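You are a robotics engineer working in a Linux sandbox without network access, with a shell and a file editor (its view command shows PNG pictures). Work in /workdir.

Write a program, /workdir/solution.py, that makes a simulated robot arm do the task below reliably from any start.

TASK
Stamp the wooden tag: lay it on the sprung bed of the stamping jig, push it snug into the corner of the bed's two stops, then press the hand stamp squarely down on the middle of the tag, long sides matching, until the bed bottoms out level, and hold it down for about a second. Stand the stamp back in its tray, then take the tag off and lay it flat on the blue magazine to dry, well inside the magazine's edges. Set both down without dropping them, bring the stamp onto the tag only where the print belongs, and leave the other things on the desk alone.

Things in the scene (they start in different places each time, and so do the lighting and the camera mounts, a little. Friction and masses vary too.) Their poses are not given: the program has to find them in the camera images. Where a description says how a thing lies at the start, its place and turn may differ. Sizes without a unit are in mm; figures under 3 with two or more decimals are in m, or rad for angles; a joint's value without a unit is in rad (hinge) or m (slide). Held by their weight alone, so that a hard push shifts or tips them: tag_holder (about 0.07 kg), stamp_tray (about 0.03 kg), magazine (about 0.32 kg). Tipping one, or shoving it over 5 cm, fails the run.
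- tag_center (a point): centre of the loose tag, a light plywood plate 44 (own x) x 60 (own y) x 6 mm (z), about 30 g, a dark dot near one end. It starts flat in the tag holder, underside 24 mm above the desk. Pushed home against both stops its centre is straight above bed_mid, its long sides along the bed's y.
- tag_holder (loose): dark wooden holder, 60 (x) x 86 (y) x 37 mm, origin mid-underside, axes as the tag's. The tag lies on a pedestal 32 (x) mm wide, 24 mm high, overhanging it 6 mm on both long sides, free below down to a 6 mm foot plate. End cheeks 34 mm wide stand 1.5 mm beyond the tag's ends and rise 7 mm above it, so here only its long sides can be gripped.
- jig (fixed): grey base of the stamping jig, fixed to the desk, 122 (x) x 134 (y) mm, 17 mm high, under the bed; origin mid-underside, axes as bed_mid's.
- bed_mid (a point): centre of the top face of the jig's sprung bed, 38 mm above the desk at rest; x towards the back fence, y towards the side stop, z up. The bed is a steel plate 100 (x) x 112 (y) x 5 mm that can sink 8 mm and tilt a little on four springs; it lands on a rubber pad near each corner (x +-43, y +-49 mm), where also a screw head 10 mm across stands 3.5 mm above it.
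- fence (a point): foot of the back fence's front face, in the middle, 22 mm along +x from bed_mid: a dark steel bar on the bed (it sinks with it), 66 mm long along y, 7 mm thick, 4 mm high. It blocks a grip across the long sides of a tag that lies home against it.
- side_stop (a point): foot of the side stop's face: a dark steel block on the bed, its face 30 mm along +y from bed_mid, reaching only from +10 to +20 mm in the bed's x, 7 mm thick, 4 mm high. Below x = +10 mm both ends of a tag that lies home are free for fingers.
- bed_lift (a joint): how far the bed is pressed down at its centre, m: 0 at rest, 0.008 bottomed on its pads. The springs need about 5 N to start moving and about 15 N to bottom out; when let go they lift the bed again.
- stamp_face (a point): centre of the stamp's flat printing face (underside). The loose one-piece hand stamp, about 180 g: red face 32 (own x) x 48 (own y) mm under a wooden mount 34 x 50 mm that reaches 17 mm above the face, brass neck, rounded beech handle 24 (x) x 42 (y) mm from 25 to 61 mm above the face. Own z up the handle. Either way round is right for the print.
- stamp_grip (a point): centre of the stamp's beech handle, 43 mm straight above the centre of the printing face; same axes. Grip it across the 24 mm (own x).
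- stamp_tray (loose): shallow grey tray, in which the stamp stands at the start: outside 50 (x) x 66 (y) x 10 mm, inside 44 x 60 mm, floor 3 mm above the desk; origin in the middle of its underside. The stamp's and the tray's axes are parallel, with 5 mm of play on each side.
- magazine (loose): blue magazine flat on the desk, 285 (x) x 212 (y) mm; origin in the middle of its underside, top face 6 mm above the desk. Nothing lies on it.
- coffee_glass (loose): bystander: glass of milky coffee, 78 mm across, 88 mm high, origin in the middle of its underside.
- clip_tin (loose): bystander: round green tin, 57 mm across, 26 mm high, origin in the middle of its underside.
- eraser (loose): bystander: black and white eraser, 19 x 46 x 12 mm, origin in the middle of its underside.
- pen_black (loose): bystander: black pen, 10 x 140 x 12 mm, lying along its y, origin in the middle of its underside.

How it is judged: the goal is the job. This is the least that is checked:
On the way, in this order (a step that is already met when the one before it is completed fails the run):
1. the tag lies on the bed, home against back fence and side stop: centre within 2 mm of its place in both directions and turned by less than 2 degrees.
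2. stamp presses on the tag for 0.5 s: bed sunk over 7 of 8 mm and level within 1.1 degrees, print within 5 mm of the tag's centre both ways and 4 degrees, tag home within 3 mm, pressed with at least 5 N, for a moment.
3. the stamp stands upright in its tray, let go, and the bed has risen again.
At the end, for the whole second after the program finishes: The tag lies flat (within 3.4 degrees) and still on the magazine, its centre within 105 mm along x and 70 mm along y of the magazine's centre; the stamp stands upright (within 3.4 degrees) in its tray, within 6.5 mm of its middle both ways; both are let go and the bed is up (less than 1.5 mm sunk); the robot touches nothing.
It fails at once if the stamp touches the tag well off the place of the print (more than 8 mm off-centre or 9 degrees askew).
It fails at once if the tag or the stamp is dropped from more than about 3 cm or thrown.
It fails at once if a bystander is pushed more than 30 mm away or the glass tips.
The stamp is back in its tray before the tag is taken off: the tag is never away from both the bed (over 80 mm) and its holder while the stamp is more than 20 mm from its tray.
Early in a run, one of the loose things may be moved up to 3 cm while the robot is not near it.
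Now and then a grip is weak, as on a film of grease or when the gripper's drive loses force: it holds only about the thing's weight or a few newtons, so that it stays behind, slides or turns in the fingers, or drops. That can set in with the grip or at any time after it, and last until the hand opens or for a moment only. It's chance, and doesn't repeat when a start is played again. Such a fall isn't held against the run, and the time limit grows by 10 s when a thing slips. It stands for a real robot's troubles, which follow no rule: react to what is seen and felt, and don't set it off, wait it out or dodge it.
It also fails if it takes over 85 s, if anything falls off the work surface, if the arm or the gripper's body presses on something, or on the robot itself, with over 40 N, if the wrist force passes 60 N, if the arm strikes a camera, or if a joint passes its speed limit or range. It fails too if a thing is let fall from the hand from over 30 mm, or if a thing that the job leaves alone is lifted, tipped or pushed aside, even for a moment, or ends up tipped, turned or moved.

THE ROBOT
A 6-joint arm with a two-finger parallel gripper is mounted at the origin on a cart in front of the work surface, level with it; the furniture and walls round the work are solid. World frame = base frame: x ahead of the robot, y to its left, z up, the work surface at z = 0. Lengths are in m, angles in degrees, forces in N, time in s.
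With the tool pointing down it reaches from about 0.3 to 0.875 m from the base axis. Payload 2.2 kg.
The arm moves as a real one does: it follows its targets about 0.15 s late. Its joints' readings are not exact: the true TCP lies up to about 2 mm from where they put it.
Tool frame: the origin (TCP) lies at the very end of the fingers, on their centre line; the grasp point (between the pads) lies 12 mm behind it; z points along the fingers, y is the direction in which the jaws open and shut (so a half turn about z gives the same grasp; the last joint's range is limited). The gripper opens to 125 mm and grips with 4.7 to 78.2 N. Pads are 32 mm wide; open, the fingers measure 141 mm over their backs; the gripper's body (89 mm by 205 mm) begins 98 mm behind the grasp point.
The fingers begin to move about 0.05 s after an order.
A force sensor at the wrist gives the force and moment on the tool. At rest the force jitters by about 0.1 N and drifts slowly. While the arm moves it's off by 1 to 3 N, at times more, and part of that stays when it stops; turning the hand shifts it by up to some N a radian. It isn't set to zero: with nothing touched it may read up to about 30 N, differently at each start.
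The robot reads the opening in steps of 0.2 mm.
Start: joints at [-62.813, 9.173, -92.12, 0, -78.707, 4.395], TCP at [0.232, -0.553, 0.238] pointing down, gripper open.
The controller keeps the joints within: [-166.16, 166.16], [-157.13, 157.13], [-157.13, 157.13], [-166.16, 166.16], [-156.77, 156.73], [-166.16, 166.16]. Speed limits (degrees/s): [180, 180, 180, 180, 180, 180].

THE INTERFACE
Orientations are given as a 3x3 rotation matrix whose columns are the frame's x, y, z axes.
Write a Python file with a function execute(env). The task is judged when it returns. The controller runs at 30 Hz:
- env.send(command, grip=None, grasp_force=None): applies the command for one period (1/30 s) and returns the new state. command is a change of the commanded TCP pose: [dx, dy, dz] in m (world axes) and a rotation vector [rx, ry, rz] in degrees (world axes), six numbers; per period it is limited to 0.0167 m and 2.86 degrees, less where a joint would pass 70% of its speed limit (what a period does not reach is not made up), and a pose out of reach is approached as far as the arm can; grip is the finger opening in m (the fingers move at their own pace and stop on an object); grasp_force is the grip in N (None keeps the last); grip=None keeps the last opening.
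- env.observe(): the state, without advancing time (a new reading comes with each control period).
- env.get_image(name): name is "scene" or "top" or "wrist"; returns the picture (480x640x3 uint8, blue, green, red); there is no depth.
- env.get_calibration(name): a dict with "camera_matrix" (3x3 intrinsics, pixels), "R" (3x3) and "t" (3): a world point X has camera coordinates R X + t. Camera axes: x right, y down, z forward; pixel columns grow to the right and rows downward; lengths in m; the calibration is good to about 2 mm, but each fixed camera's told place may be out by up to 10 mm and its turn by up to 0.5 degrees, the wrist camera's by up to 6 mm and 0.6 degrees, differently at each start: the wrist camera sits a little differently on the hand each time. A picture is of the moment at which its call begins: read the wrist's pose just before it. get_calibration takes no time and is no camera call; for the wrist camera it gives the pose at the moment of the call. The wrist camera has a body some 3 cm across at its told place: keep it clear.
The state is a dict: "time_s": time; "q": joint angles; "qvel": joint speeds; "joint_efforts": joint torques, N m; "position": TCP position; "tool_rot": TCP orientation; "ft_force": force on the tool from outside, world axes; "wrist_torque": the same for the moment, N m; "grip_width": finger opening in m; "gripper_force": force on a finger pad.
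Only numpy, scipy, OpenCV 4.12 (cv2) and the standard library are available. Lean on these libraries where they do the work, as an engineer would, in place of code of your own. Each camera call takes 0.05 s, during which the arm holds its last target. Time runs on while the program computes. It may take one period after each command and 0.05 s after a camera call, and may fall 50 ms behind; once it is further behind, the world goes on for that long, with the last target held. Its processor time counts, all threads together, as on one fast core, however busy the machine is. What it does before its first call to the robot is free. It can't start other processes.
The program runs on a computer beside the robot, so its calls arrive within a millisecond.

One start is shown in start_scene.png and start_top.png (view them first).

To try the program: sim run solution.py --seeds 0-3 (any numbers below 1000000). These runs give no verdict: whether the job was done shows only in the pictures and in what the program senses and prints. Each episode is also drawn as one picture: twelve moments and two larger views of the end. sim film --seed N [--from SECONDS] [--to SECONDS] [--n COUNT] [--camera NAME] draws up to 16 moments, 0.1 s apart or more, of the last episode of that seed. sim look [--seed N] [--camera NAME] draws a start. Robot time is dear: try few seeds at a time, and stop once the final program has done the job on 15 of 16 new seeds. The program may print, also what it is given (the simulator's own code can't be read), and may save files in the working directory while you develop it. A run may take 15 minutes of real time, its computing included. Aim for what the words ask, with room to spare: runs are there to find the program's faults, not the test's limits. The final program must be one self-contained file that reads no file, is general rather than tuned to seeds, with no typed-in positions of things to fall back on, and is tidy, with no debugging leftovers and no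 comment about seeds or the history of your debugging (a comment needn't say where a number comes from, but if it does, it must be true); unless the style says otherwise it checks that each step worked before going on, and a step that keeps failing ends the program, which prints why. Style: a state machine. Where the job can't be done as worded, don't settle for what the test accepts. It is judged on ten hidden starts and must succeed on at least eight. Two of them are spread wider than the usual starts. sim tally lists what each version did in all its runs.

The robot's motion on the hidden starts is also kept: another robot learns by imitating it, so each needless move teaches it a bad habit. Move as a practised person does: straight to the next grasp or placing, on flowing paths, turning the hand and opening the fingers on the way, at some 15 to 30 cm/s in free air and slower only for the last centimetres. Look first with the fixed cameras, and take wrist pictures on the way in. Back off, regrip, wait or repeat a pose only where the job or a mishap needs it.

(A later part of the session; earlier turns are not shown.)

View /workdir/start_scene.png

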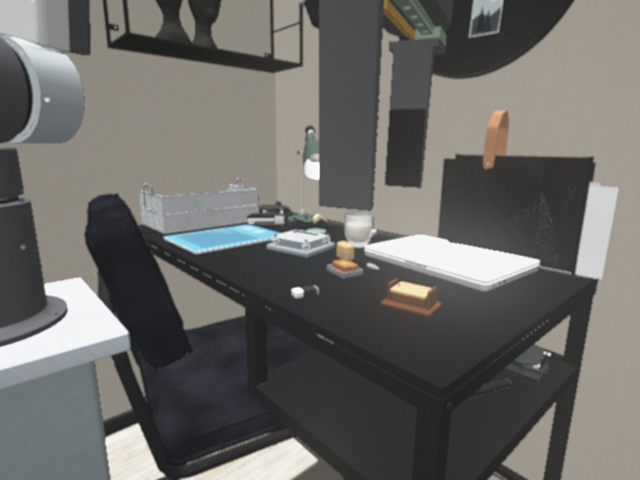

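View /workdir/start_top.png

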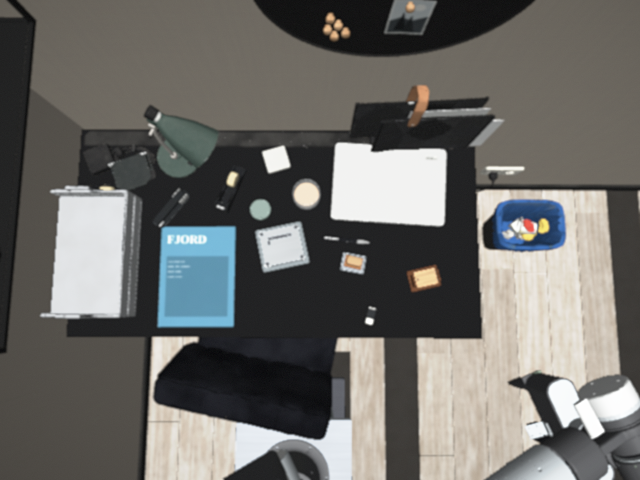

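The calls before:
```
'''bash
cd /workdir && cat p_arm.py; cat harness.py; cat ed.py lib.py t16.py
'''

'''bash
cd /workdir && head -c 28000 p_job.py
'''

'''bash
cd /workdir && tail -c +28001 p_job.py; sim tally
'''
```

```text


# -------------------------------------------------------------------- motion

PERIOD = 1 / 30
LAG = 0.15
CAMERA_TIME = 0.05
FLIP = frame(turn=(180, 0, 0))

# The hand's posture is a vector: TCP position, tilt, heading and finger opening.
X, Y, Z, TILT_X, TILT_Y, HEADING, OPENING = range(7)
ACROSS = [X, Y, TILT_X, TILT_Y, HEADING]
START_POSTURE = (0.232, -0.553, 0.238, 0, 0, -67.208, 0.125)
TOP_SPEED = np.array([0.3, 0.3, 0.22, 50, 50, 75, 0.2])
TOP_ACCELERATION = np.array([1.2, 1.2, 1.2, 200, 200, 300, 3.0])


class Slipped(Exception):
    """The fingers have closed where a thing was held."""


class Blocked(Exception):
    """The hand has met something where the way should be free."""


def tool_frame(posture):
    tilted = frame(posture[:3], (posture[TILT_X], posture[TILT_Y], 0))
    return tilted @ flat(0, 0, 0, posture[HEADING]) @ FLIP


def posture_of(tool):
    """Position, tilt and heading of a tool frame; the heading unwinds the last joint."""
    upright = tool @ FLIP
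    axis = np.cross((0, 0, 1), upright[:3, 2])
    tilt = axis * tilt_of(upright) / max(norm(axis), 1e-9)
    bearing = azimuth(tool[:2, 3])
    heading = bearing + wrap(yaw_of(frame(turn=-tilt) @ upright) - bearing)
    return np.r_[tool[:3, 3], tilt[:2], heading]


def ease(share):
    share = np.clip(share, 0, 1)
    return share * share * (3 - 2 * share)


class Arm:
    """Plays a sum of smooth strokes, while watching the grip and the wrist force."""

    def __init__(self, env):
        self.env = env
        self.state = env.observe()
        self.base = np.array(START_POSTURE)
        self.sent = tool_frame(self.base)
        self.strokes = []
        self.grasp_force = 20.0
        self.held_width = None
        self.faltered = False  # whether the present grip has lost force at some time
        self.forces = [self.state["ft_force"]]
        self.mount = None

    @property
    def time(self):
        return self.state["time_s"]

    @property
    def tool(self):
        return rigid(self.state["tool_rot"], self.state["position"])

    @property
    def goal(self):
        return self.base + sum(change for _, _, change in self.strokes)

    @property
    def arrival(self):
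        """When the last stroke ends."""
        return max([self.time] + [start + duration for start, duration, _ in self.strokes])

    def path(self, times):
        times = np.asarray(times)[..., None]
        return self.base + 0 * times + sum(ease((times - start) / duration) * change
                                           for start, duration, change in self.strokes)

    def stroke(self, axes, values, start=None, duration=None):
        """A stroke that takes the goal's axes to the values, as (start, duration, change)."""
        change = np.zeros(7)
        change[axes] = values - self.goal[axes]
        size = np.abs(change)
        size[[X, Y]] = norm(change[[X, Y]])
        shortest = max((1.5 * size / TOP_SPEED).max(), np.sqrt(6 * size / TOP_ACCELERATION).max(), 0.1)
        return self.time if start is None else start, max(shortest, duration or 0), change

    def glide(self, axes, values, start=None, duration=None):
        """Add a stroke to the path; returns when it will end."""
        start, duration, change = self.stroke(axes, values, start, duration)
        self.strokes.append((start, duration, change))
        return start + duration

    def halt(self):
        self.base, self.strokes = self.path(self.time), []

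    def tick(self, lead=0.0):
        """Follow the path for one period."""
        posture = self.path(self.time + PERIOD + lead)
        target = tool_frame(posture)
        shift = (target - self.sent)[:3, 3]
        turn = Rotation.from_matrix(target[:3, :3] @ self.sent[:3, :3].T).as_rotvec(degrees=True)
        share = 1 / max(1, norm(shift) / 0.014, norm(turn) / 2.8)
        self.sent[:3, 3] += share * shift
        self.sent[:3, :3] = frame(turn=share * turn)[:3, :3] @ self.sent[:3, :3]
        self.state = self.env.send(share * np.r_[shift, turn], grip=float(np.clip(posture[OPENING], 0, 0.125)),
                                   grasp_force=self.grasp_force)
        self.forces = self.forces[-8:] + [self.state["ft_force"]]
        self.base += sum(change for start, duration, change in self.strokes if start + duration <= self.time)
        self.strokes = [stroke for stroke in self.strokes if stroke[0] + stroke[1] > self.time]
        if self.held_width is None:
            return
        self.faltered |= self.state["gripper_force"] < 0.8 * self.grasp_force
        if self.state["grip_width"] < self.held_width - 4 * MM:
            self.held_width = None
            self.halt()
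            raise Slipped

    def jolt(self):
        """How much the upward force on the tool has risen in the last quarter of a second."""
        return self.forces[-1][2] - np.mean(self.forces[:3], axis=0)[2]

    def run(self, until):
        """Follow the path up to a time, stopping if the hand comes down on something."""
        while self.time < until - PERIOD / 2:
            self.tick()
            if self.jolt() > 9 and self.path(self.time - LAG)[Z] > self.goal[Z]:
                self.hold_height()
                raise Blocked

    def hold_height(self):
        self.halt()
        self.base[Z] = self.state["position"][2]
        self.forces = self.forces[-1:]

    def touch_down(self, expected, slowest):
        """Go on down after the present strokes, ever slower, until something is felt. False if nothing is."""
        self.run(self.arrival - 0.1)
        settled = self.time + 0.25
        while (height := self.state["position"][2] - expected) > -8 * MM:
            self.base[Z] -= np.clip(3 * height, slowest, 0.018) * PERIOD
            self.tick()
            if self.jolt() > (7 if self.time < settled else 3):
                return True
        return False

    def look(self, name="wrist"):
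        """Take a picture. The wrist camera's pose is corrected once it is calibrated."""
        if self.strokes:
            self.tick(lead=CAMERA_TIME / 2)  # evens out the pause of the camera call
        self.state = self.env.observe()
        tool, opening = self.tool, self.state["grip_width"]
        told = self.env.get_calibration(name)
        image = self.env.get_image(name)
        camera = inv(rigid(told["R"], told["t"]))
        calibrated = name == "wrist" and self.mount is not None
        view = View(image, np.asarray(told["camera_matrix"]), tool @ self.mount if calibrated else camera)
        view.tool = tool
        if calibrated:
            for shape in hand_shapes(opening):
                view.hide(shape, tool)
        self.state = self.env.observe()
        return view


import pickle as _pk, os as _os, traceback as _tb
_execute = execute
def P(p): return None if p is None else np.r_[p[:3,3]*1000,yaw_of(p),tilt_of(p)].round(1).tolist()
def _wrapm(cls,name,after):
    f=getattr(cls,name)
    def g(self,*a,**k):
        r=f(self,*a,**k);after(self,r,*a);return r
    g.__name__=name;setattr(cls,name,g)
_wrapm(Job,'grip',lambda j,r,n,p,w,f:print('      grip',r,'err',((j.arm.tool[:3,3]-j.arm.goal[:3])*1000).round(1),'held',P(None if not r else j.held@FLIP),'w %.1f'%(j.arm.state['grip_width']*1e3)))
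_wrapm(Job,'watch_tag_on_bed',lambda j,r,*a:print('      onbed',r,P(inv(j.bed)@j.tag),'bed',P(j.bed)))
_wrapm(Arm,'touch_down',lambda a,r,e,*k:print('      touch',r,'%.1f'%((a.tool[2,3]-e)*1e3),'%.1fN'%a.jolt()))
_wrapm(Job,'stands_in_tray',lambda j,r:print('      tray',r,P(inv(j.tray)@j.stamp)))
_wrapm(Job,'hunt',lambda j,r,*a:print('      hunt',P(r[1])))
_wrapm(Job,'finish',lambda j,r:print('      mag',P(inv(j.magazine)@j.tag)))
class _Env:
    def __init__(s, env): s.e=env; s.log=[]; s.shots=[]; s.job=None
    def observe(s): return s.e.observe()
    def get_calibration(s,n): return s.e.get_calibration(n)
    def get_image(s,n):
        st=s.e.observe();c=s.e.get_calibration(n);im=s.e.get_image(n);s.shots.append(('%.2f'%st['time_s'],n,st,c,im));return im
    def send(s,c,grip=None,grasp_force=None):
        grip,grasp_force=_fault(s,grip,grasp_force)
        st=s.e.send(c,grip=grip,grasp_force=grasp_force);s.log.append((np.array(c),grip,grasp_force,st));return st
def _fault(s,g,f): return g,f
_wrapm(Job,'__init__',lambda j,r,e:setattr(e,'job',j))
def execute(env):
    e=_Env(env)
    try: _execute(e)
    except Exception: print(_tb.format_exc())
    name='d/r_%03d_%d.pkl'%(len(_os.listdir('d')),_os.getpid())
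    _pk.dump((e.log,e.shots),open(name,'wb'));print(name)
_wl=Job.watch_load
def _wl2(j,view):
    e=view.tool@j.held;h=j.held;_wl(j,view)
    if h is not j.held: print('      change',P(inv(h)@j.held))
Job.watch_load=_wl2
_sm=spot_magazine
def spot_magazine(v):
    r=_sm(v);print('      magazine',P(r));return r
def sub(f,a,b,n=1):
    s=open(f).read();assert s.count(a)>=1,(f,a);open(f,'w').write(s.replace(a,b) if n==0 else s.replace(a,b,n))
def between(f,a,b,new):
    s=open(f).read();i=s.index(a);j=s.index(b,i);open(f,'w').write(s[:i]+new+s[j:])
import pickle,glob,time
exec(open('solution.py').read())
np.set_printoptions(precision=2,suppress=True,linewidth=220)
def mk(s,c,im,mount=None):
    T=rigid(s['tool_rot'],s['position'])
    v=View(im,c['camera_matrix'],inv(rigid(c['R'],c['t'])) if mount is None else T@mount);v.tool=T;v.s=s
    if mount is not None: v.hide(sum(hand_shapes(s['grip_width']),[]),T)
    return v
def P(p): return None if p is None else np.r_[p[:3,3]*1000,yaw_of(p),tilt_of(p)].round(1).tolist()
def load(f):
    log,shots=pickle.load(open(glob.glob('d/r_%03d*'%f)[0],'rb'))
    t,n,s,c,im=shots[1];mount,_=calibrate_wrist(mk(s,c,im),s['grip_width'])
    return log,[mk(s,c,im,mount if n=='wrist' else None) for t,n,s,c,im in shots],shots
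from lib import *
for f in (3,4,6,7,8,9,10,11,12,13,16):
    log,V,shots=load(f);tops=[v for v,s in zip(V,shots) if s[1]=='top'];m=spot_magazine(tops[-1]);print(f,P(m));n=0
    for v,s in zip(V,shots):
        if s[1]=='wrist' and norm((v.tool-m)[:2,3])<.11 and abs(v.s['grip_width']-.0597)<.001 and n<2:
            v.hide(TAG_FACE,v.tool@frame((.011,0,-.001))@FLIP);t0=time.process_time();p=see_magazine(v,m);n+=1
            print('    ',s[0],P(p),None if p is None else p[2,:2]*57,round(time.process_time()-t0,3))
```

```text


# ----------------------------------------------------------------------- job

# Grips: the tool's frame in the frame of the thing, and the thing's width there.
# The tag is gripped down to its underside.
TAG_GRIPS = [(flat(0, 0, -3 * MM, -90) @ FLIP, TAG_WIDTH)] + [
    (flat(x * MM, 0, -3 * MM) @ FLIP, TAG_LENGTH) for x in (0, -12, 12)]
STAMP_GRIP = flat(0, 0, 30 * MM, -90) @ FLIP
TAG_FORCE, STAMP_FORCE = 25.0, 60.0
PRESS_FORCE, PRESS_TIME = 27.0, 1.05

# Places in the bed's frame. At the laying spot a finger fits between tag and fence.
HOME = frame((0, 0, TAG_THICKNESS / 2))
LAYING_SPOT = frame((-13.5 * MM, -3.5 * MM, 0)) @ HOME

# Blocks that fingers must keep clear of, in mm: x, y, half sizes, top above the desk.
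JIG_BLOCKS = [(0, 0, 61, 67, 17), (0, 0, 50, 56, 38), (25.5, 0, 3.5, 33, 42), (15, 33.5, 5, 3.5, 42)] + [
    (x, y, 5, 5, 41.5) for x, y, _ in SCREWS / MM]
HOLDER_BLOCKS = [(0, 0, 30, 43, 6), (0, 0, 16, 31, 24), (0, 35, 17, 4, 37), (0, -35, 17, 4, 37)]

LEFTMOST = 0.31  # with the TCP much farther left, the arm's wrist meets the wall shelf
MOST_VISITS = 6


class Failure(Exception):
    """The job cannot go on."""


class Job:
    """The state machine: each state is a method that returns the next state."""

    def __init__(self, env):
        self.arm = Arm(env)
        self.bed = self.holder = self.tray = self.magazine = self.glass = None
        self.tag = self.stamp = None
        self.overview = self.bed_from_top = None  # the first top view, and the bed as seen in it
        self.tag_rests = self.stamp_rests = True  # flat on a support of known height
        self.sightings = []  # of the bed's screws
        self.load = None  # name of the thing in the hand
        self.held = None  # its pose in the tool frame
        self.hang = 0.0  # how far below the TCP it may reach
        self.doubt = 0.0  # how much sooner than expected it may touch down
        self.failed_grips = Counter()
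        self.tag_is_home = False
        self.printed = False

    def run(self):
        visits = Counter()
        state = self.survey
        while state:
            name = state.__name__
            visits[name] += 1
            if visits[name] > MOST_VISITS:
                raise Failure(f"the step {name} keeps failing")
            self.note(name)
            try:
                state = state()
            except Slipped:
                state = self.after_slip()
            except Blocked:
                state = self.after_block(state)

    def note(self, text):
        print(f"{self.arm.time:5.1f} s  {text}")

    def note_offset(self, what, base, pose):
        x, y, yaw = offset_in(base, pose)
        self.note(f"{what}: {x / MM:+.1f} mm, {y / MM:+.1f} mm, {yaw:+.1f} degrees")

    def after_slip(self):
        lost, self.load = self.load, None
        self.note(f"the {lost} has slipped out of the fingers")
        pose = self.arm.tool @ self.held
        if lost == "tag":
            self.tag = pose
            return self.find_tag
        self.stamp = pose
        if norm((pose - self.bed)[:2, 3]) < 0.1:
            self.tag_is_home = False
        return self.find_stamp

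    def after_block(self, state):
        self.note("the hand came down on something")
        if state == self.right_stamp:
            self.let_go(12 * MM)
        self.arm.glide([Z], self.arm.goal[Z] + 15 * MM)
        if self.load:
            self.doubt += 12 * MM
            return state
        return self.find_stamp if state in (self.pick_stamp, self.right_stamp) else self.find_tag

    # -- paths

    def blocks(self):
        """What stands on the desk, as (pose, half sizes, top)."""
        things = [(self.bed, JIG_BLOCKS), (self.holder, HOLDER_BLOCKS), (self.tray, [(0, 0, 25, 33, 10)]),
                  (self.glass, [(0, 0, 45, 45, 88)])]
        if self.load != "stamp":
            things.append((self.stamp, [(0, 0, 17, 25, (self.stamp[2, 3] + STAMP_HEIGHT) / MM)]))
        return [(pose @ frame((x * MM, y * MM, 0)), np.array(half) * MM, top * MM)
                for pose, blocks in things if pose is not None for x, y, *half, top in blocks]

    def ground(self, points, margin, blocks):
        """Height of the highest block within a margin of each point."""
        return np.max([top * (distance_to(pose, half, points) <= margin) for pose, half, top in blocks], axis=0)

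    def safe_height(self, postures):
        """The lowest TCP height at which hand and load clear the blocks and the small things on the desk."""
        hang = self.hang if self.load else 0
        return np.maximum(self.ground(postures, 55 * MM, self.blocks()), 26 * MM) + hang + 11 * MM

    def add_when_clear(self, stroke, shaft):
        """Add a stroke as early as the path stays either above things or in the shaft over a posture."""
        arm = self.arm
        _, duration, change = stroke
        starts = np.arange(arm.time, arm.arrival + PERIOD, PERIOD)
        elapsed = np.arange(0, duration + PERIOD, PERIOD)
        paths = (arm.path(starts[:, None] + elapsed) + ease(elapsed / duration)[:, None] * change).reshape(-1, 7)
        aside = norm((paths - shaft)[:, ACROSS] * (1, 1, 0.5 * MM, 0.5 * MM, 0.5 * MM), axis=1)
        clear = (aside < 0.5 * MM + 0.1 * (paths[:, Z] - shaft[Z])) | (paths[:, Z] >= self.safe_height(paths))
        fits = clear.reshape(len(starts), -1).all(1)
        start = starts[fits.argmax() if fits.any() else -1]
        arm.strokes.append((start, duration, change))
        return start, start + duration

    def cross(self, target, height):
        """Set out for a place over the target, at least as high as given. Returns start and end times."""
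        arm = self.arm
        here = arm.path(arm.time)
        cruise = max(height, self.safe_height(np.linspace(here[:2], target[:2], 30)).max() + 12 * MM)
        across = arm.stroke(ACROSS, target[ACROSS])
        arm.glide([Z], cruise, duration=across[1] if cruise < here[Z] else None)
        return self.add_when_clear(across, here)

    def descend(self, z):
        shaft = self.arm.goal
        shaft[Z] = z
        return self.add_when_clear(self.arm.stroke([Z], z), shaft)

    @property
    def hover(self):
        """How far above its place a load slows to a creep; an empty hand goes all the way."""
        return 3.5 * MM + self.doubt + 8 * MM * self.arm.faltered if self.load else 0.0

    def approach(self, target, locate, height=0.0, opening=None):
        """Head for a posture that wrist pictures correct on the way in; the last strokes are left running.

        locate(view) gives the corrected posture or None. Returns the posture, or None if it never gave one.
        """
        arm = self.arm
        start, end = self.cross(target, height)
        if opening is not None:
            arm.glide([OPENING], opening, start=start + 0.25 * (end - start), duration=0.35 * (end - start))
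        while arm.time < end - 0.45 or (arm.time < end and norm(arm.tool[:2, 3] - target[:2]) > 0.07):
            arm.tick()
        while (target := locate(arm.look())) is None:
            if arm.time > end + LAG:
                return None
            arm.run(arm.time + 0.15)
        arm.glide(ACROSS, target[ACROSS], duration=end - arm.time)
        start, end = self.descend(target[Z] + self.hover)
        arm.run(start + 0.4 * (end - start))
        better = locate(arm.look())
        if better is None:
            return target
        if norm(better[:3] - target[:3]) > 4 * MM:
            arm.halt()
        arm.glide(ACROSS, better[ACROSS], duration=0.2)
        self.descend(better[Z] + self.hover)
        return better

    def nearest_posture(self, tools, heading=None):
        """Of equivalent tool frames, the posture nearest to a heading that the last joint can take."""
        heading = self.arm.goal[HEADING] if heading is None else heading

        def cost(posture):
            wound = abs(posture[HEADING] - azimuth(posture))
            return abs(posture[HEADING] - heading) + 1000 * (wound > 155)
        return min(map(posture_of, tools), key=cost)

    def grasping(self, tool, heading):
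        """The posture for a grip, either way round, with the hand kept fairly upright."""
        posture = self.nearest_posture(twins(tool), heading)
        posture[[TILT_X, TILT_Y]] *= 20 / max(20, norm(posture[[TILT_X, TILT_Y]]))
        return posture

    def placing(self, pose):
        """The posture that puts the load at a pose, either way round."""
        return self.nearest_posture([twin @ inv(self.held) for twin in twins(pose)])

    @property
    def work_heading(self):
        """The heading at which the fingers close along the bed's x."""
        return wrap(yaw_of(self.bed), 180) - 90

    # -- hand

    def grip(self, name, pose, width, force):
        """Close on a thing as the hand arrives. True if the fingers hold it firmly at its width."""
        arm = self.arm
        deep_enough = arm.goal[Z] + 4 * MM
        try:
            arm.run(arm.arrival)
        except Blocked:
            if arm.tool[2, 3] > deep_enough:
                raise
        arm.grasp_force = force
        arm.run(arm.glide([OPENING], width - 10 * MM, duration=0.3) + 0.12)
        if abs(arm.state["grip_width"] - width) > 2.5 * MM or arm.state["gripper_force"] < force / 2:
            self.note(f"no firm grip on the {name}")
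            self.let_go(12 * MM)
            return False
        held = inv(arm.tool) @ pose
        across = held[:3, np.abs(held[1, :3]).argmax()]
        self.held = aligning(across, (0, np.sign(across[1]), 0)) @ held  # the fingers have squared it
        self.held[1, 3] = 0  # and centred it
        self.load, self.hang, self.doubt = name, max(held[2, 3], 0.0), 0.0
        arm.held_width, arm.faltered = arm.state["grip_width"], False
        return True

    def let_go(self, play):
        arm = self.arm
        arm.halt()
        arm.held_width = self.load = None
        arm.base[OPENING] = arm.state["grip_width"]
        arm.run(arm.glide([OPENING], arm.base[OPENING] + play) + 0.07)

    def set_down(self, target, play):
        """Lower the load until it is felt to stand, and let go. Returns where it should be."""
        if not self.arm.touch_down(target[Z], slowest=0.007):
            self.note(f"no support was felt under the {self.load}")
        self.arm.hold_height()
        pose = self.arm.tool @ self.held
        self.let_go(play)
        return pose

    # -- looking

    def watch_bed(self, view):
        """Refine the bed's pose with the screws in a view. False if they are not seen."""
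        screws = see_screws(view, self.bed, 3 * MM if self.sightings else 26 * MM)
        fresh = agreeing_screws([(view, index, pixel) for index, pixel in screws.items()], self.bed)
        if not fresh:
            return False
        self.sightings = self.sightings[-4:] + fresh
        self.bed = fit_bed(self.sightings, self.bed)[0]
        return True

    def watch_load(self, view):
        """If the load is seen to have slid or turned in the fingers, note how it now lies."""
        expected = view.tool @ self.held
        if self.load == "tag":
            shape, seen = TAG_FACE, see_tag(view, expected, 15 * MM, spread=ANY_WAY)
        else:
            view.hide(TAG_FACE, self.tag)
            view.hide(HOLDER_BODY, self.holder)
            shape, seen = STAMP_BODY, see_stamp(view, expected, 15 * MM, spread=IN_THE_PADS)
        if seen is None:
            return
        points, normals = outline(view, shape, expected)
        before, after = (view.project(apply(pose, points)) for pose in (expected, seen))
        shift = np.abs(((after - before) * normals).sum(1))[view.shows(before)]
        if shift.max(initial=0) > 4:
            self.note(f"the {self.load} has shifted in the fingers")
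            self.held = inv(view.tool) @ seen
            self.hang, self.doubt = max(self.hang, self.held[2, 3]), max(self.doubt, 4 * MM)

    def watch_magazine(self, view):
        """Find the magazine anew from above, allowing for that camera's error as found at the jig."""
        magazine = spot_magazine(view)
        if magazine is not None:
            self.magazine = flat(*(self.bed - self.bed_from_top)[:2, 3], 0) @ magazine

    def watch_tag_on_bed(self, view, guess):
        """Look for the tag lying flat on the bed near a guess. False if it is not there."""
        self.watch_bed(view)
        level = flat(*guess[:2, 3], self.bed[2, 3] + TAG_THICKNESS / 2, yaw_of(guess))
        tag = see_tag(view, level, 15 * MM)
        if tag is not None:
            self.tag, self.tag_rests = tag, True
        return tag is not None

    def support_under(self, pose):
        """Height of the desk, magazine, bed, holder's pedestal or tray floor under a pose."""
        supports = [(self.magazine, (106 * MM, 142 * MM), MAGAZINE_Z), (self.bed, (50 * MM, 56 * MM), self.bed[2, 3]),
                    (self.holder, (16 * MM, 10 * MM), 24 * MM), (self.tray, (7 * MM, 7 * MM), TRAY_FLOOR_Z)]
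        return self.ground(pose[None, :3, 3], 0, supports)[0]

    def hunt(self, name, near, recognise):
        """Look down on a place, then from higher up, until recognise(view) gives a pose. Returns both."""
        arm = self.arm
        for aside, height in ((0, 0.12), (0.05, 0.22), (-0.09, 0.22)):
            target = np.r_[near[0, 3], min(near[1, 3] + aside, LEFTMOST), height, 0, 0, arm.goal[HEADING]]
            start, _ = self.cross(target, height)
            arm.glide([OPENING], 0.1, start=max(start, arm.time + 0.3))
            arm.run(arm.arrival + LAG)
            view = arm.look()
            pose = recognise(view)
            if pose is not None:
                return view, pose
        raise Failure(f"the {name} cannot be found")

    # -- states

    def survey(self):
        view = self.overview = self.arm.look("top")
        self.bed, self.magazine, self.glass = spot_bed(view), spot_magazine(view), spot_glass(view)
        tag = spot_tag(view)
        stamp = spot_stamp(view, tag)
        found = {"jig": self.bed, "magazine": self.magazine, "tag": tag, "stamp": stamp}
        missing = [name for name, pose in found.items() if pose is None]
        if missing:
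            self.note("not seen: " + ", ".join(missing))
            self.arm.run(self.arm.time + 0.3)
            return self.survey
        self.bed_from_top = self.bed
        self.tag = self.holder = flat(*tag[:2, 3], TAG_IN_HOLDER_Z, yaw_of(tag))
        self.stamp = flat(*stamp[:2, 3], TRAY_FLOOR_Z, yaw_of(stamp))
        self.tray = flat(*stamp[:2, 3], 0, yaw_of(stamp))
        return self.calibrate

    def calibrate(self):
        arm = self.arm
        mount, share = calibrate_wrist(arm.look(), arm.state["grip_width"])
        if share < 0.45:
            self.note("the fingers do not stand out against this background")
            arm.run(arm.glide([HEADING], arm.goal[HEADING] - 12) + LAG)
            return self.calibrate
        arm.mount = mount
        return self.pick_tag

    def choose_tag_grip(self):
        """Index of the grip with room for both fingers that has failed least and is most level."""
        blocks = self.blocks()

        def cost(index):
            grip, width = TAG_GRIPS[index]
            tool = self.tag @ grip
            swept = width / 2 / MM + np.arange(2, 19, 4)
            fingers = apply(tool, box(np.linspace(-17, 17, 8), np.r_[swept, -swept], (0,)))
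            clash = np.clip(self.ground(fingers, 0, blocks) - fingers[:, 2] - 1.5 * MM, 0, None).max()
            return 2 * clash / MM + 3 * self.failed_grips[index] + 5 * abs(tool[2, 1]) + 0.1 * index
        return min(range(len(TAG_GRIPS)), key=cost)

    def pick_tag(self):
        choice = self.choose_tag_grip()
        grip, width = TAG_GRIPS[choice]
        in_holder = self.tag is self.holder
        heading = self.work_heading + (0 if width == TAG_WIDTH else 90)

        def locate(view):
            if self.sightings:
                self.watch_bed(view)
            spread = ON_ITS_SUPPORT if self.tag_rests else ANY_WAY
            tag = see_tag(view, self.tag, 50 * MM, (-12, -4, 4, 12), spread)
            if tag is None:
                return None
            self.tag = tag
            if in_holder:
                self.holder = tag
            return self.grasping(tag @ grip, heading)

        self.failed_grips[choice] += 1
        seen = self.approach(self.grasping(self.tag @ grip, heading), locate,
                             height=self.tag[2, 3] + 55 * MM, opening=width + 18 * MM)
        if seen is None or not self.grip("tag", self.tag, width, TAG_FORCE):
            return self.find_tag
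        self.failed_grips.clear()
        return self.set_tag_to_dry if self.printed else self.lay_tag

    def lay_tag(self):
        def locate(view):
            self.watch_load(view)
            return self.placing(self.bed @ LAYING_SPOT) if self.watch_bed(view) else None

        target = self.approach(self.placing(self.bed @ LAYING_SPOT), locate, height=0.08)
        if target is None:
            self.note("the bed's screws were not seen")
            self.arm.run(self.arm.glide([Z], 0.13) + LAG)
            self.watch_bed(self.arm.look())
            return self.lay_tag
        guess = self.set_down(target, play=3 * MM)
        self.arm.run(self.arm.glide([Z], max(self.bed[2, 3], self.arm.goal[Z]) + 10 * MM) - 0.1)
        if self.watch_tag_on_bed(self.arm.look(), guess) and self.can_be_pushed():
            return self.push_tag
        self.tag = guess
        return self.find_tag

    def can_be_pushed(self):
        """Whether one slanting stroke takes the tag past the side stop's near corner and home."""
        x, y, yaw = offset_in(self.bed, self.tag)
        room = -1.2 * MM if x < -10 * MM else 1 * MM
        return self.tag_rests and -18 * MM < x < 1.5 * MM and -9 * MM < y < room and abs(yaw) < 6

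    def is_home(self):
        x, y, yaw = offset_in(self.bed, self.tag)
        return self.tag_rests and max(abs(x), abs(y)) < 1.2 * MM and abs(yaw) < 1.2

    def push_tag(self):
        """Hop the far finger over the fence; the near pad then sweeps the tag into the corner."""
        arm = self.arm
        opening = 76 * MM

        def pad_at(x, y):
            """The posture at which the near pad would touch a tag centred at x, y."""
            tool = self.bed @ flat(x + (opening - TAG_WIDTH) / 2, y, 1 * MM, -90) @ FLIP
            return self.nearest_posture(twins(tool))

        x, y, yaw = offset_in(self.bed, self.tag)
        behind = pad_at(x - 3 * MM - abs(yaw) * 0.3 * MM, y)
        if norm(behind[:2] - arm.goal[:2]) > 25 * MM or abs(behind[HEADING] - arm.goal[HEADING]) > 5:
            self.cross(behind, 0.0)
            arm.glide([OPENING], opening, start=arm.time + 0.3)
            _, end = self.descend(behind[Z])
        else:
            arm.glide([OPENING], opening, duration=0.35)
            end = arm.glide([Z], behind[Z], start=arm.glide(ACROSS, behind[ACROSS], duration=0.35) - 0.1)
        arm.run(end)
        arm.glide(ACROSS, pad_at(2 * MM, 1 * MM)[ACROSS], duration=0.65)
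        arm.run(arm.glide(ACROSS, pad_at(2 * MM, 4 * MM)[ACROSS], start=arm.time + 0.4, duration=0.45) + LAG)
        arm.glide(ACROSS, pad_at(-1 * MM, 2 * MM)[ACROSS], duration=0.2)
        arm.glide([OPENING], opening + 8 * MM)
        arm.run(arm.glide([Z], self.bed[2, 3] + 40 * MM, start=arm.time + 0.12) - 0.25)
        if not self.watch_tag_on_bed(arm.look(), self.bed @ HOME):
            return self.find_tag
        return self.after_seeing_tag()

    def after_seeing_tag(self):
        """The next state for a tag that lies where it was just seen."""
        if self.printed:
            x, y, _ = offset_in(self.magazine, self.tag)
            if abs(x) > 50 * MM or abs(y) > 80 * MM:
                return self.pick_tag
            if not self.tag_rests:
                raise Failure("the tag is on the magazine, but the magazine does not lie flat on the desk")
            return self.finish
        self.tag_is_home = self.is_home()
        if self.tag_is_home:
            self.note_offset("tag from its home", self.bed, self.tag)
            return self.pick_stamp
        return self.push_tag if self.can_be_pushed() else self.pick_tag

    def pick_stamp(self):
        in_tray = self.stamp_rests and norm((self.stamp - self.tray)[:2, 3]) < 10 * MM

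        def locate(view):
            paint_out_tag(view, self.tag)
            spread = ON_ITS_SUPPORT if self.stamp_rests else ANY_WAY
            stamp = see_stamp(view, self.stamp, 50 * MM, (-15, -5, 5, 15), spread)
            if stamp is None:
                return None
            self.stamp = stamp
            if in_tray:
                under = flat(*stamp[:2, 3], 0, yaw_of(stamp))
                tray = see_tray(view, under)
                self.tray = under if tray is None else tray
            return self.grasping(stamp @ STAMP_GRIP, self.work_heading)

        seen = self.approach(self.grasping(self.stamp @ STAMP_GRIP, self.work_heading), locate,
                             height=self.stamp[2, 3] + 90 * MM, opening=HANDLE_WIDTH + 26 * MM)
        if seen is None or not self.grip("stamp", self.stamp, HANDLE_WIDTH, STAMP_FORCE):
            return self.find_stamp
        return self.press if self.tag_is_home and not self.printed else self.return_stamp

    def press(self):
        arm = self.arm
        on_tag = self.tag @ HOME

        def locate(view):
            self.watch_load(view)
            return self.placing(on_tag)

        target = self.approach(self.placing(on_tag), locate)
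        if tilt_of(self.held @ FLIP) > 5:
            arm.halt()
            return self.return_stamp
        felt = arm.touch_down(target[Z], slowest=0.016)
        bottom = (arm.tool[2, 3] if felt else target[Z]) - BED_TRAVEL
        unloaded = arm.forces[0][2]
        held_for, deadline = 0.0, arm.time + 6
        # In a weak grip the stamp rides up until the fingertips bear on its mount, and the press goes on.
        while held_for < PRESS_TIME and arm.time < deadline and arm.tool[2, 3] > on_tag[2, 3] + 4 * MM:
            force = arm.state["ft_force"][2] - unloaded
            arm.base[Z] -= np.clip((PRESS_FORCE - force) * 0.0008, -0.01, 0.016) * PERIOD
            arm.tick()
            bottomed = force > 0.75 * PRESS_FORCE and arm.tool[2, 3] < bottom + 2 * MM
            held_for = held_for + PERIOD if bottomed else 0.0
        self.printed = held_for >= PRESS_TIME
        slid = target[Z] - BED_TRAVEL - arm.tool[2, 3]
        if abs(slid) > 2.5 * MM:
            self.note("the stamp has slid in the fingers")
            self.held, self.doubt = frame((0, 0, -slid)) @ self.held, max(slid, 0.0)
        if self.printed:
            sunk = bottom + BED_TRAVEL - arm.tool[2, 3]
            self.note(f"pressed {sunk / MM:.1f} mm down with {arm.state['ft_force'][2] - unloaded:.0f} N")
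        else:
            self.note("the bed was not felt to bottom out")
            self.tag_is_home = False
        arm.run(arm.glide([Z], arm.tool[2, 3] + BED_TRAVEL + 4 * MM, duration=0.45) - 0.2)
        return self.return_stamp

    def return_stamp(self):
        arm = self.arm

        def locate(view):
            self.watch_load(view)
            view.hide(STAMP_BODY, view.tool @ self.held)
            tray = see_tray(view, self.tray)
            self.tray = self.tray if tray is None else tray
            return self.placing(self.tray @ frame((0, 0, TRAY_FLOOR_Z)))

        target = self.approach(self.placing(self.tray @ frame((0, 0, TRAY_FLOOR_Z))), locate)
        self.stamp = self.set_down(target, play=24 * MM)
        raised = arm.glide([Z], 0.09)
        self.watch_magazine(arm.look("top"))
        arm.run(raised - 0.15)
        view = arm.look()
        stamp = see_stamp(view, flat(*self.stamp[:2, 3], TRAY_FLOOR_Z, yaw_of(self.stamp)), 10 * MM)
        tray = see_tray(view, self.tray)
        self.tray = self.tray if tray is None else tray
        if stamp is None:
            return self.find_stamp
        self.stamp, self.stamp_rests = stamp, True
        return self.after_seeing_stamp() if self.stands_in_tray() else self.find_stamp

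    def stands_in_tray(self):
        corners = apply(inv(self.tray) @ self.stamp, box((-16, 16), (-24, 24), (0,)))
        return self.stamp_rests and (np.abs(corners[:, :2]) < (21.5 * MM, 29.5 * MM)).all()

    def after_seeing_stamp(self):
        """The next state for a stamp that stands where it was just seen."""
        if not self.stands_in_tray():
            return self.pick_stamp
        self.note_offset("stamp from the tray's middle", self.tray, self.stamp)
        if self.printed:
            return self.pick_tag
        return self.pick_stamp if self.tag_is_home else self.find_tag

    def set_tag_to_dry(self):
        """Lay the tag near the magazine's middle, a little to the right of it."""
        arm = self.arm
        x, y, _ = self.magazine[:3, 3]
        y -= np.clip(y - LEFTMOST, 15 * MM, 40 * MM)
        spot = flat(x, y, MAGAZINE_Z + TAG_THICKNESS / 2, yaw_of(self.tag))

        def locate(view):
            self.watch_load(view)
            return self.placing(spot)

        self.set_down(self.approach(self.placing(spot), locate), play=14 * MM)
        arm.run(arm.glide([Z], 0.07) - 0.1)
        tag = see_tag(arm.look(), spot, 20 * MM)
        self.tag, self.tag_rests = spot if tag is None else tag, True
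        return self.find_tag if tag is None else self.after_seeing_tag()

    def find_tag(self):
        def recognise(view):
            self.watch_bed(view)
            view.hide(STAMP_BODY, self.stamp)
            return recognise_tag(view, self.tag)

        view, tag = self.hunt("tag", self.tag, recognise)
        level = flat(*tag[:2, 3], self.support_under(tag) + TAG_THICKNESS / 2, yaw_of(tag))
        fits = tilt_of(tag) < 4.5 and abs((tag - level)[2, 3]) < 6 * MM
        resting = see_tag(view, level, 8 * MM) if fits else None
        self.tag, self.tag_rests = (tag, False) if resting is None else (resting, True)
        return self.after_seeing_tag()

    def find_stamp(self):
        def recognise(view):
            paint_out_tag(view, self.tag)
            return recognise_stamp(view, self.stamp)

        view, stamp = self.hunt("stamp", self.stamp, recognise)
        on_tag = norm((stamp - self.tag)[:2, 3]) < 25 * MM
        level = flat(*stamp[:2, 3], self.support_under(stamp) + on_tag * TAG_THICKNESS, yaw_of(stamp))
        fits = tilt_of(stamp) < 7 and abs((stamp - level)[2, 3]) < 18 * MM
        resting = see_stamp(view, level, 10 * MM) if fits else None
        self.stamp, self.stamp_rests = (stamp, False) if resting is None else (resting, True)
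        return self.right_stamp if tilt_of(stamp) > 45 else self.after_seeing_stamp()

    def right_stamp(self):
        """Stand a fallen stamp up: grip it with the hand leaning one way, set it down leaning the other.

        That takes room, and the arm can only lean so far sideways. So unless the stamp lies
        sideways on bare desk, it is first laid that way, and stood up on the next visit.
        """
        spot = spot_bare_desk(self.overview, self.glass)
        handle, axis = apply(self.stamp, HANDLE_MIDDLE), self.stamp[:3, 2]
        swing = wrap(azimuth(spot) + 90 - azimuth(axis), 180)
        ready = norm(handle[:2] - spot) < 25 * MM and abs(swing) < 20
        lean = 45 if ready else 0
        width = HANDLE_WIDTH if abs(self.stamp[2, 0]) < abs(self.stamp[2, 1]) else HANDLE_LENGTH

        def grasp():
            if ready:
                self.stamp = frame((0, 0, -underside(self.stamp))) @ self.stamp
            x, y, z = apply(self.stamp, HANDLE_MIDDLE)
            tip = max(z - 8 * MM, 13.5 * MM if ready else 2 * MM)
            tool = flat(x, y, tip, azimuth(self.stamp[:3, 2])) @ frame(turn=(0, lean, 0)) @ FLIP
            return self.nearest_posture(twins(tool), azimuth(handle) - 60)

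        def locate(view):
            stamp = see_stamp(view, self.stamp, 15 * MM, spread=ON_ITS_SI
```

```text
DE)
            self.stamp = self.stamp if stamp is None else stamp
            return grasp()

        self.approach(grasp(), locate, height=0.1, opening=width + 22 * MM)
        if not self.grip("stamp", self.stamp, width, STAMP_FORCE):
            return self.find_stamp
        self.hang, self.doubt = 50 * MM, 5 * MM
        pose = (aligning(self.stamp[:3, 2], (0, 0, 1)) if ready else flat(0, 0, 0, swing)) @ self.stamp
        pose = flat(*(spot - apply(pose, HANDLE_MIDDLE)[:2]), -underside(pose)) @ pose
        target = posture_of(pose @ inv(self.held))
        self.cross(target, 0.0)
        self.descend(target[Z] + self.hover)
        self.stamp = self.set_down(target, play=24 * MM)
        return self.find_stamp

    def finish(self):
        self.note_offset("tag from the magazine's middle", self.magazine, self.tag)
        self.arm.run(self.arm.arrival + LAG)


def execute(env):
    try:
        Job(env).run()
    except Failure as reason:
        print(f"Stopped: {reason}")
version 1, grab.py: 1 runs, on seeds 0; peak wrist force 1 N, highest fall 0 mm, largest shift of a thing to be left alone 0 mm
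version 2, ex1.py: 1 runs, on seeds 1; peak wrist force 4 N, highest fall 0 mm, largest shift of a thing to be left alone 0 mm
version 3, dev.py: 1 runs, on seeds 1; peak wrist force 23 N, highest fall 0 mm, largest shift of a thing to be left alone 0 mm
version 4, dev.py: 4 runs, on seeds 2-5; peak wrist force 42 N, highest fall 1 mm, largest shift of a thing to be left alone 2 mm
version 5, dev.py: 6 runs, on seeds 6-11; peak wrist force 28 N, highest fall 0 mm, largest shift of a thing to be left alone 3 mm
version 6, jam.py: 1 runs, on seeds 3; peak wrist force 8 N, highest fall 0 mm, largest shift of a thing to be left alone 0 mm
version 7, jam.py: 1 runs, on seeds 3; peak wrist force 42 N, highest fall 0 mm, largest shift of a thing to be left alone 0 mm
version 8, f1.py: 1 runs, on seeds 4; peak wrist force 27 N, highest fall 9 mm, largest shift of a thing to be left alone 1 mm
version 9, f2.py: 1 runs, on seeds 9; peak wrist force 47 N, highest fall 0 mm, largest shift of a thing to be left alone 0 mm
version 10, f2.py: 1 runs, on seeds 9; peak wrist force 9 N, highest fall 1 mm, largest shift of a thing to be left alone 0 mm
version 11, f2.py: 1 runs, on seeds 6; peak wrist force 26 N, highest fall 4 mm, largest shift of a thing to be left alone 3 mm
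version 12, solution.py: 8 runs, on seeds 200-207; peak wrist force 28 N, highest fall 1 mm, largest shift of a thing to be left alone 4 mm
The program as it stands hasn't run.
```

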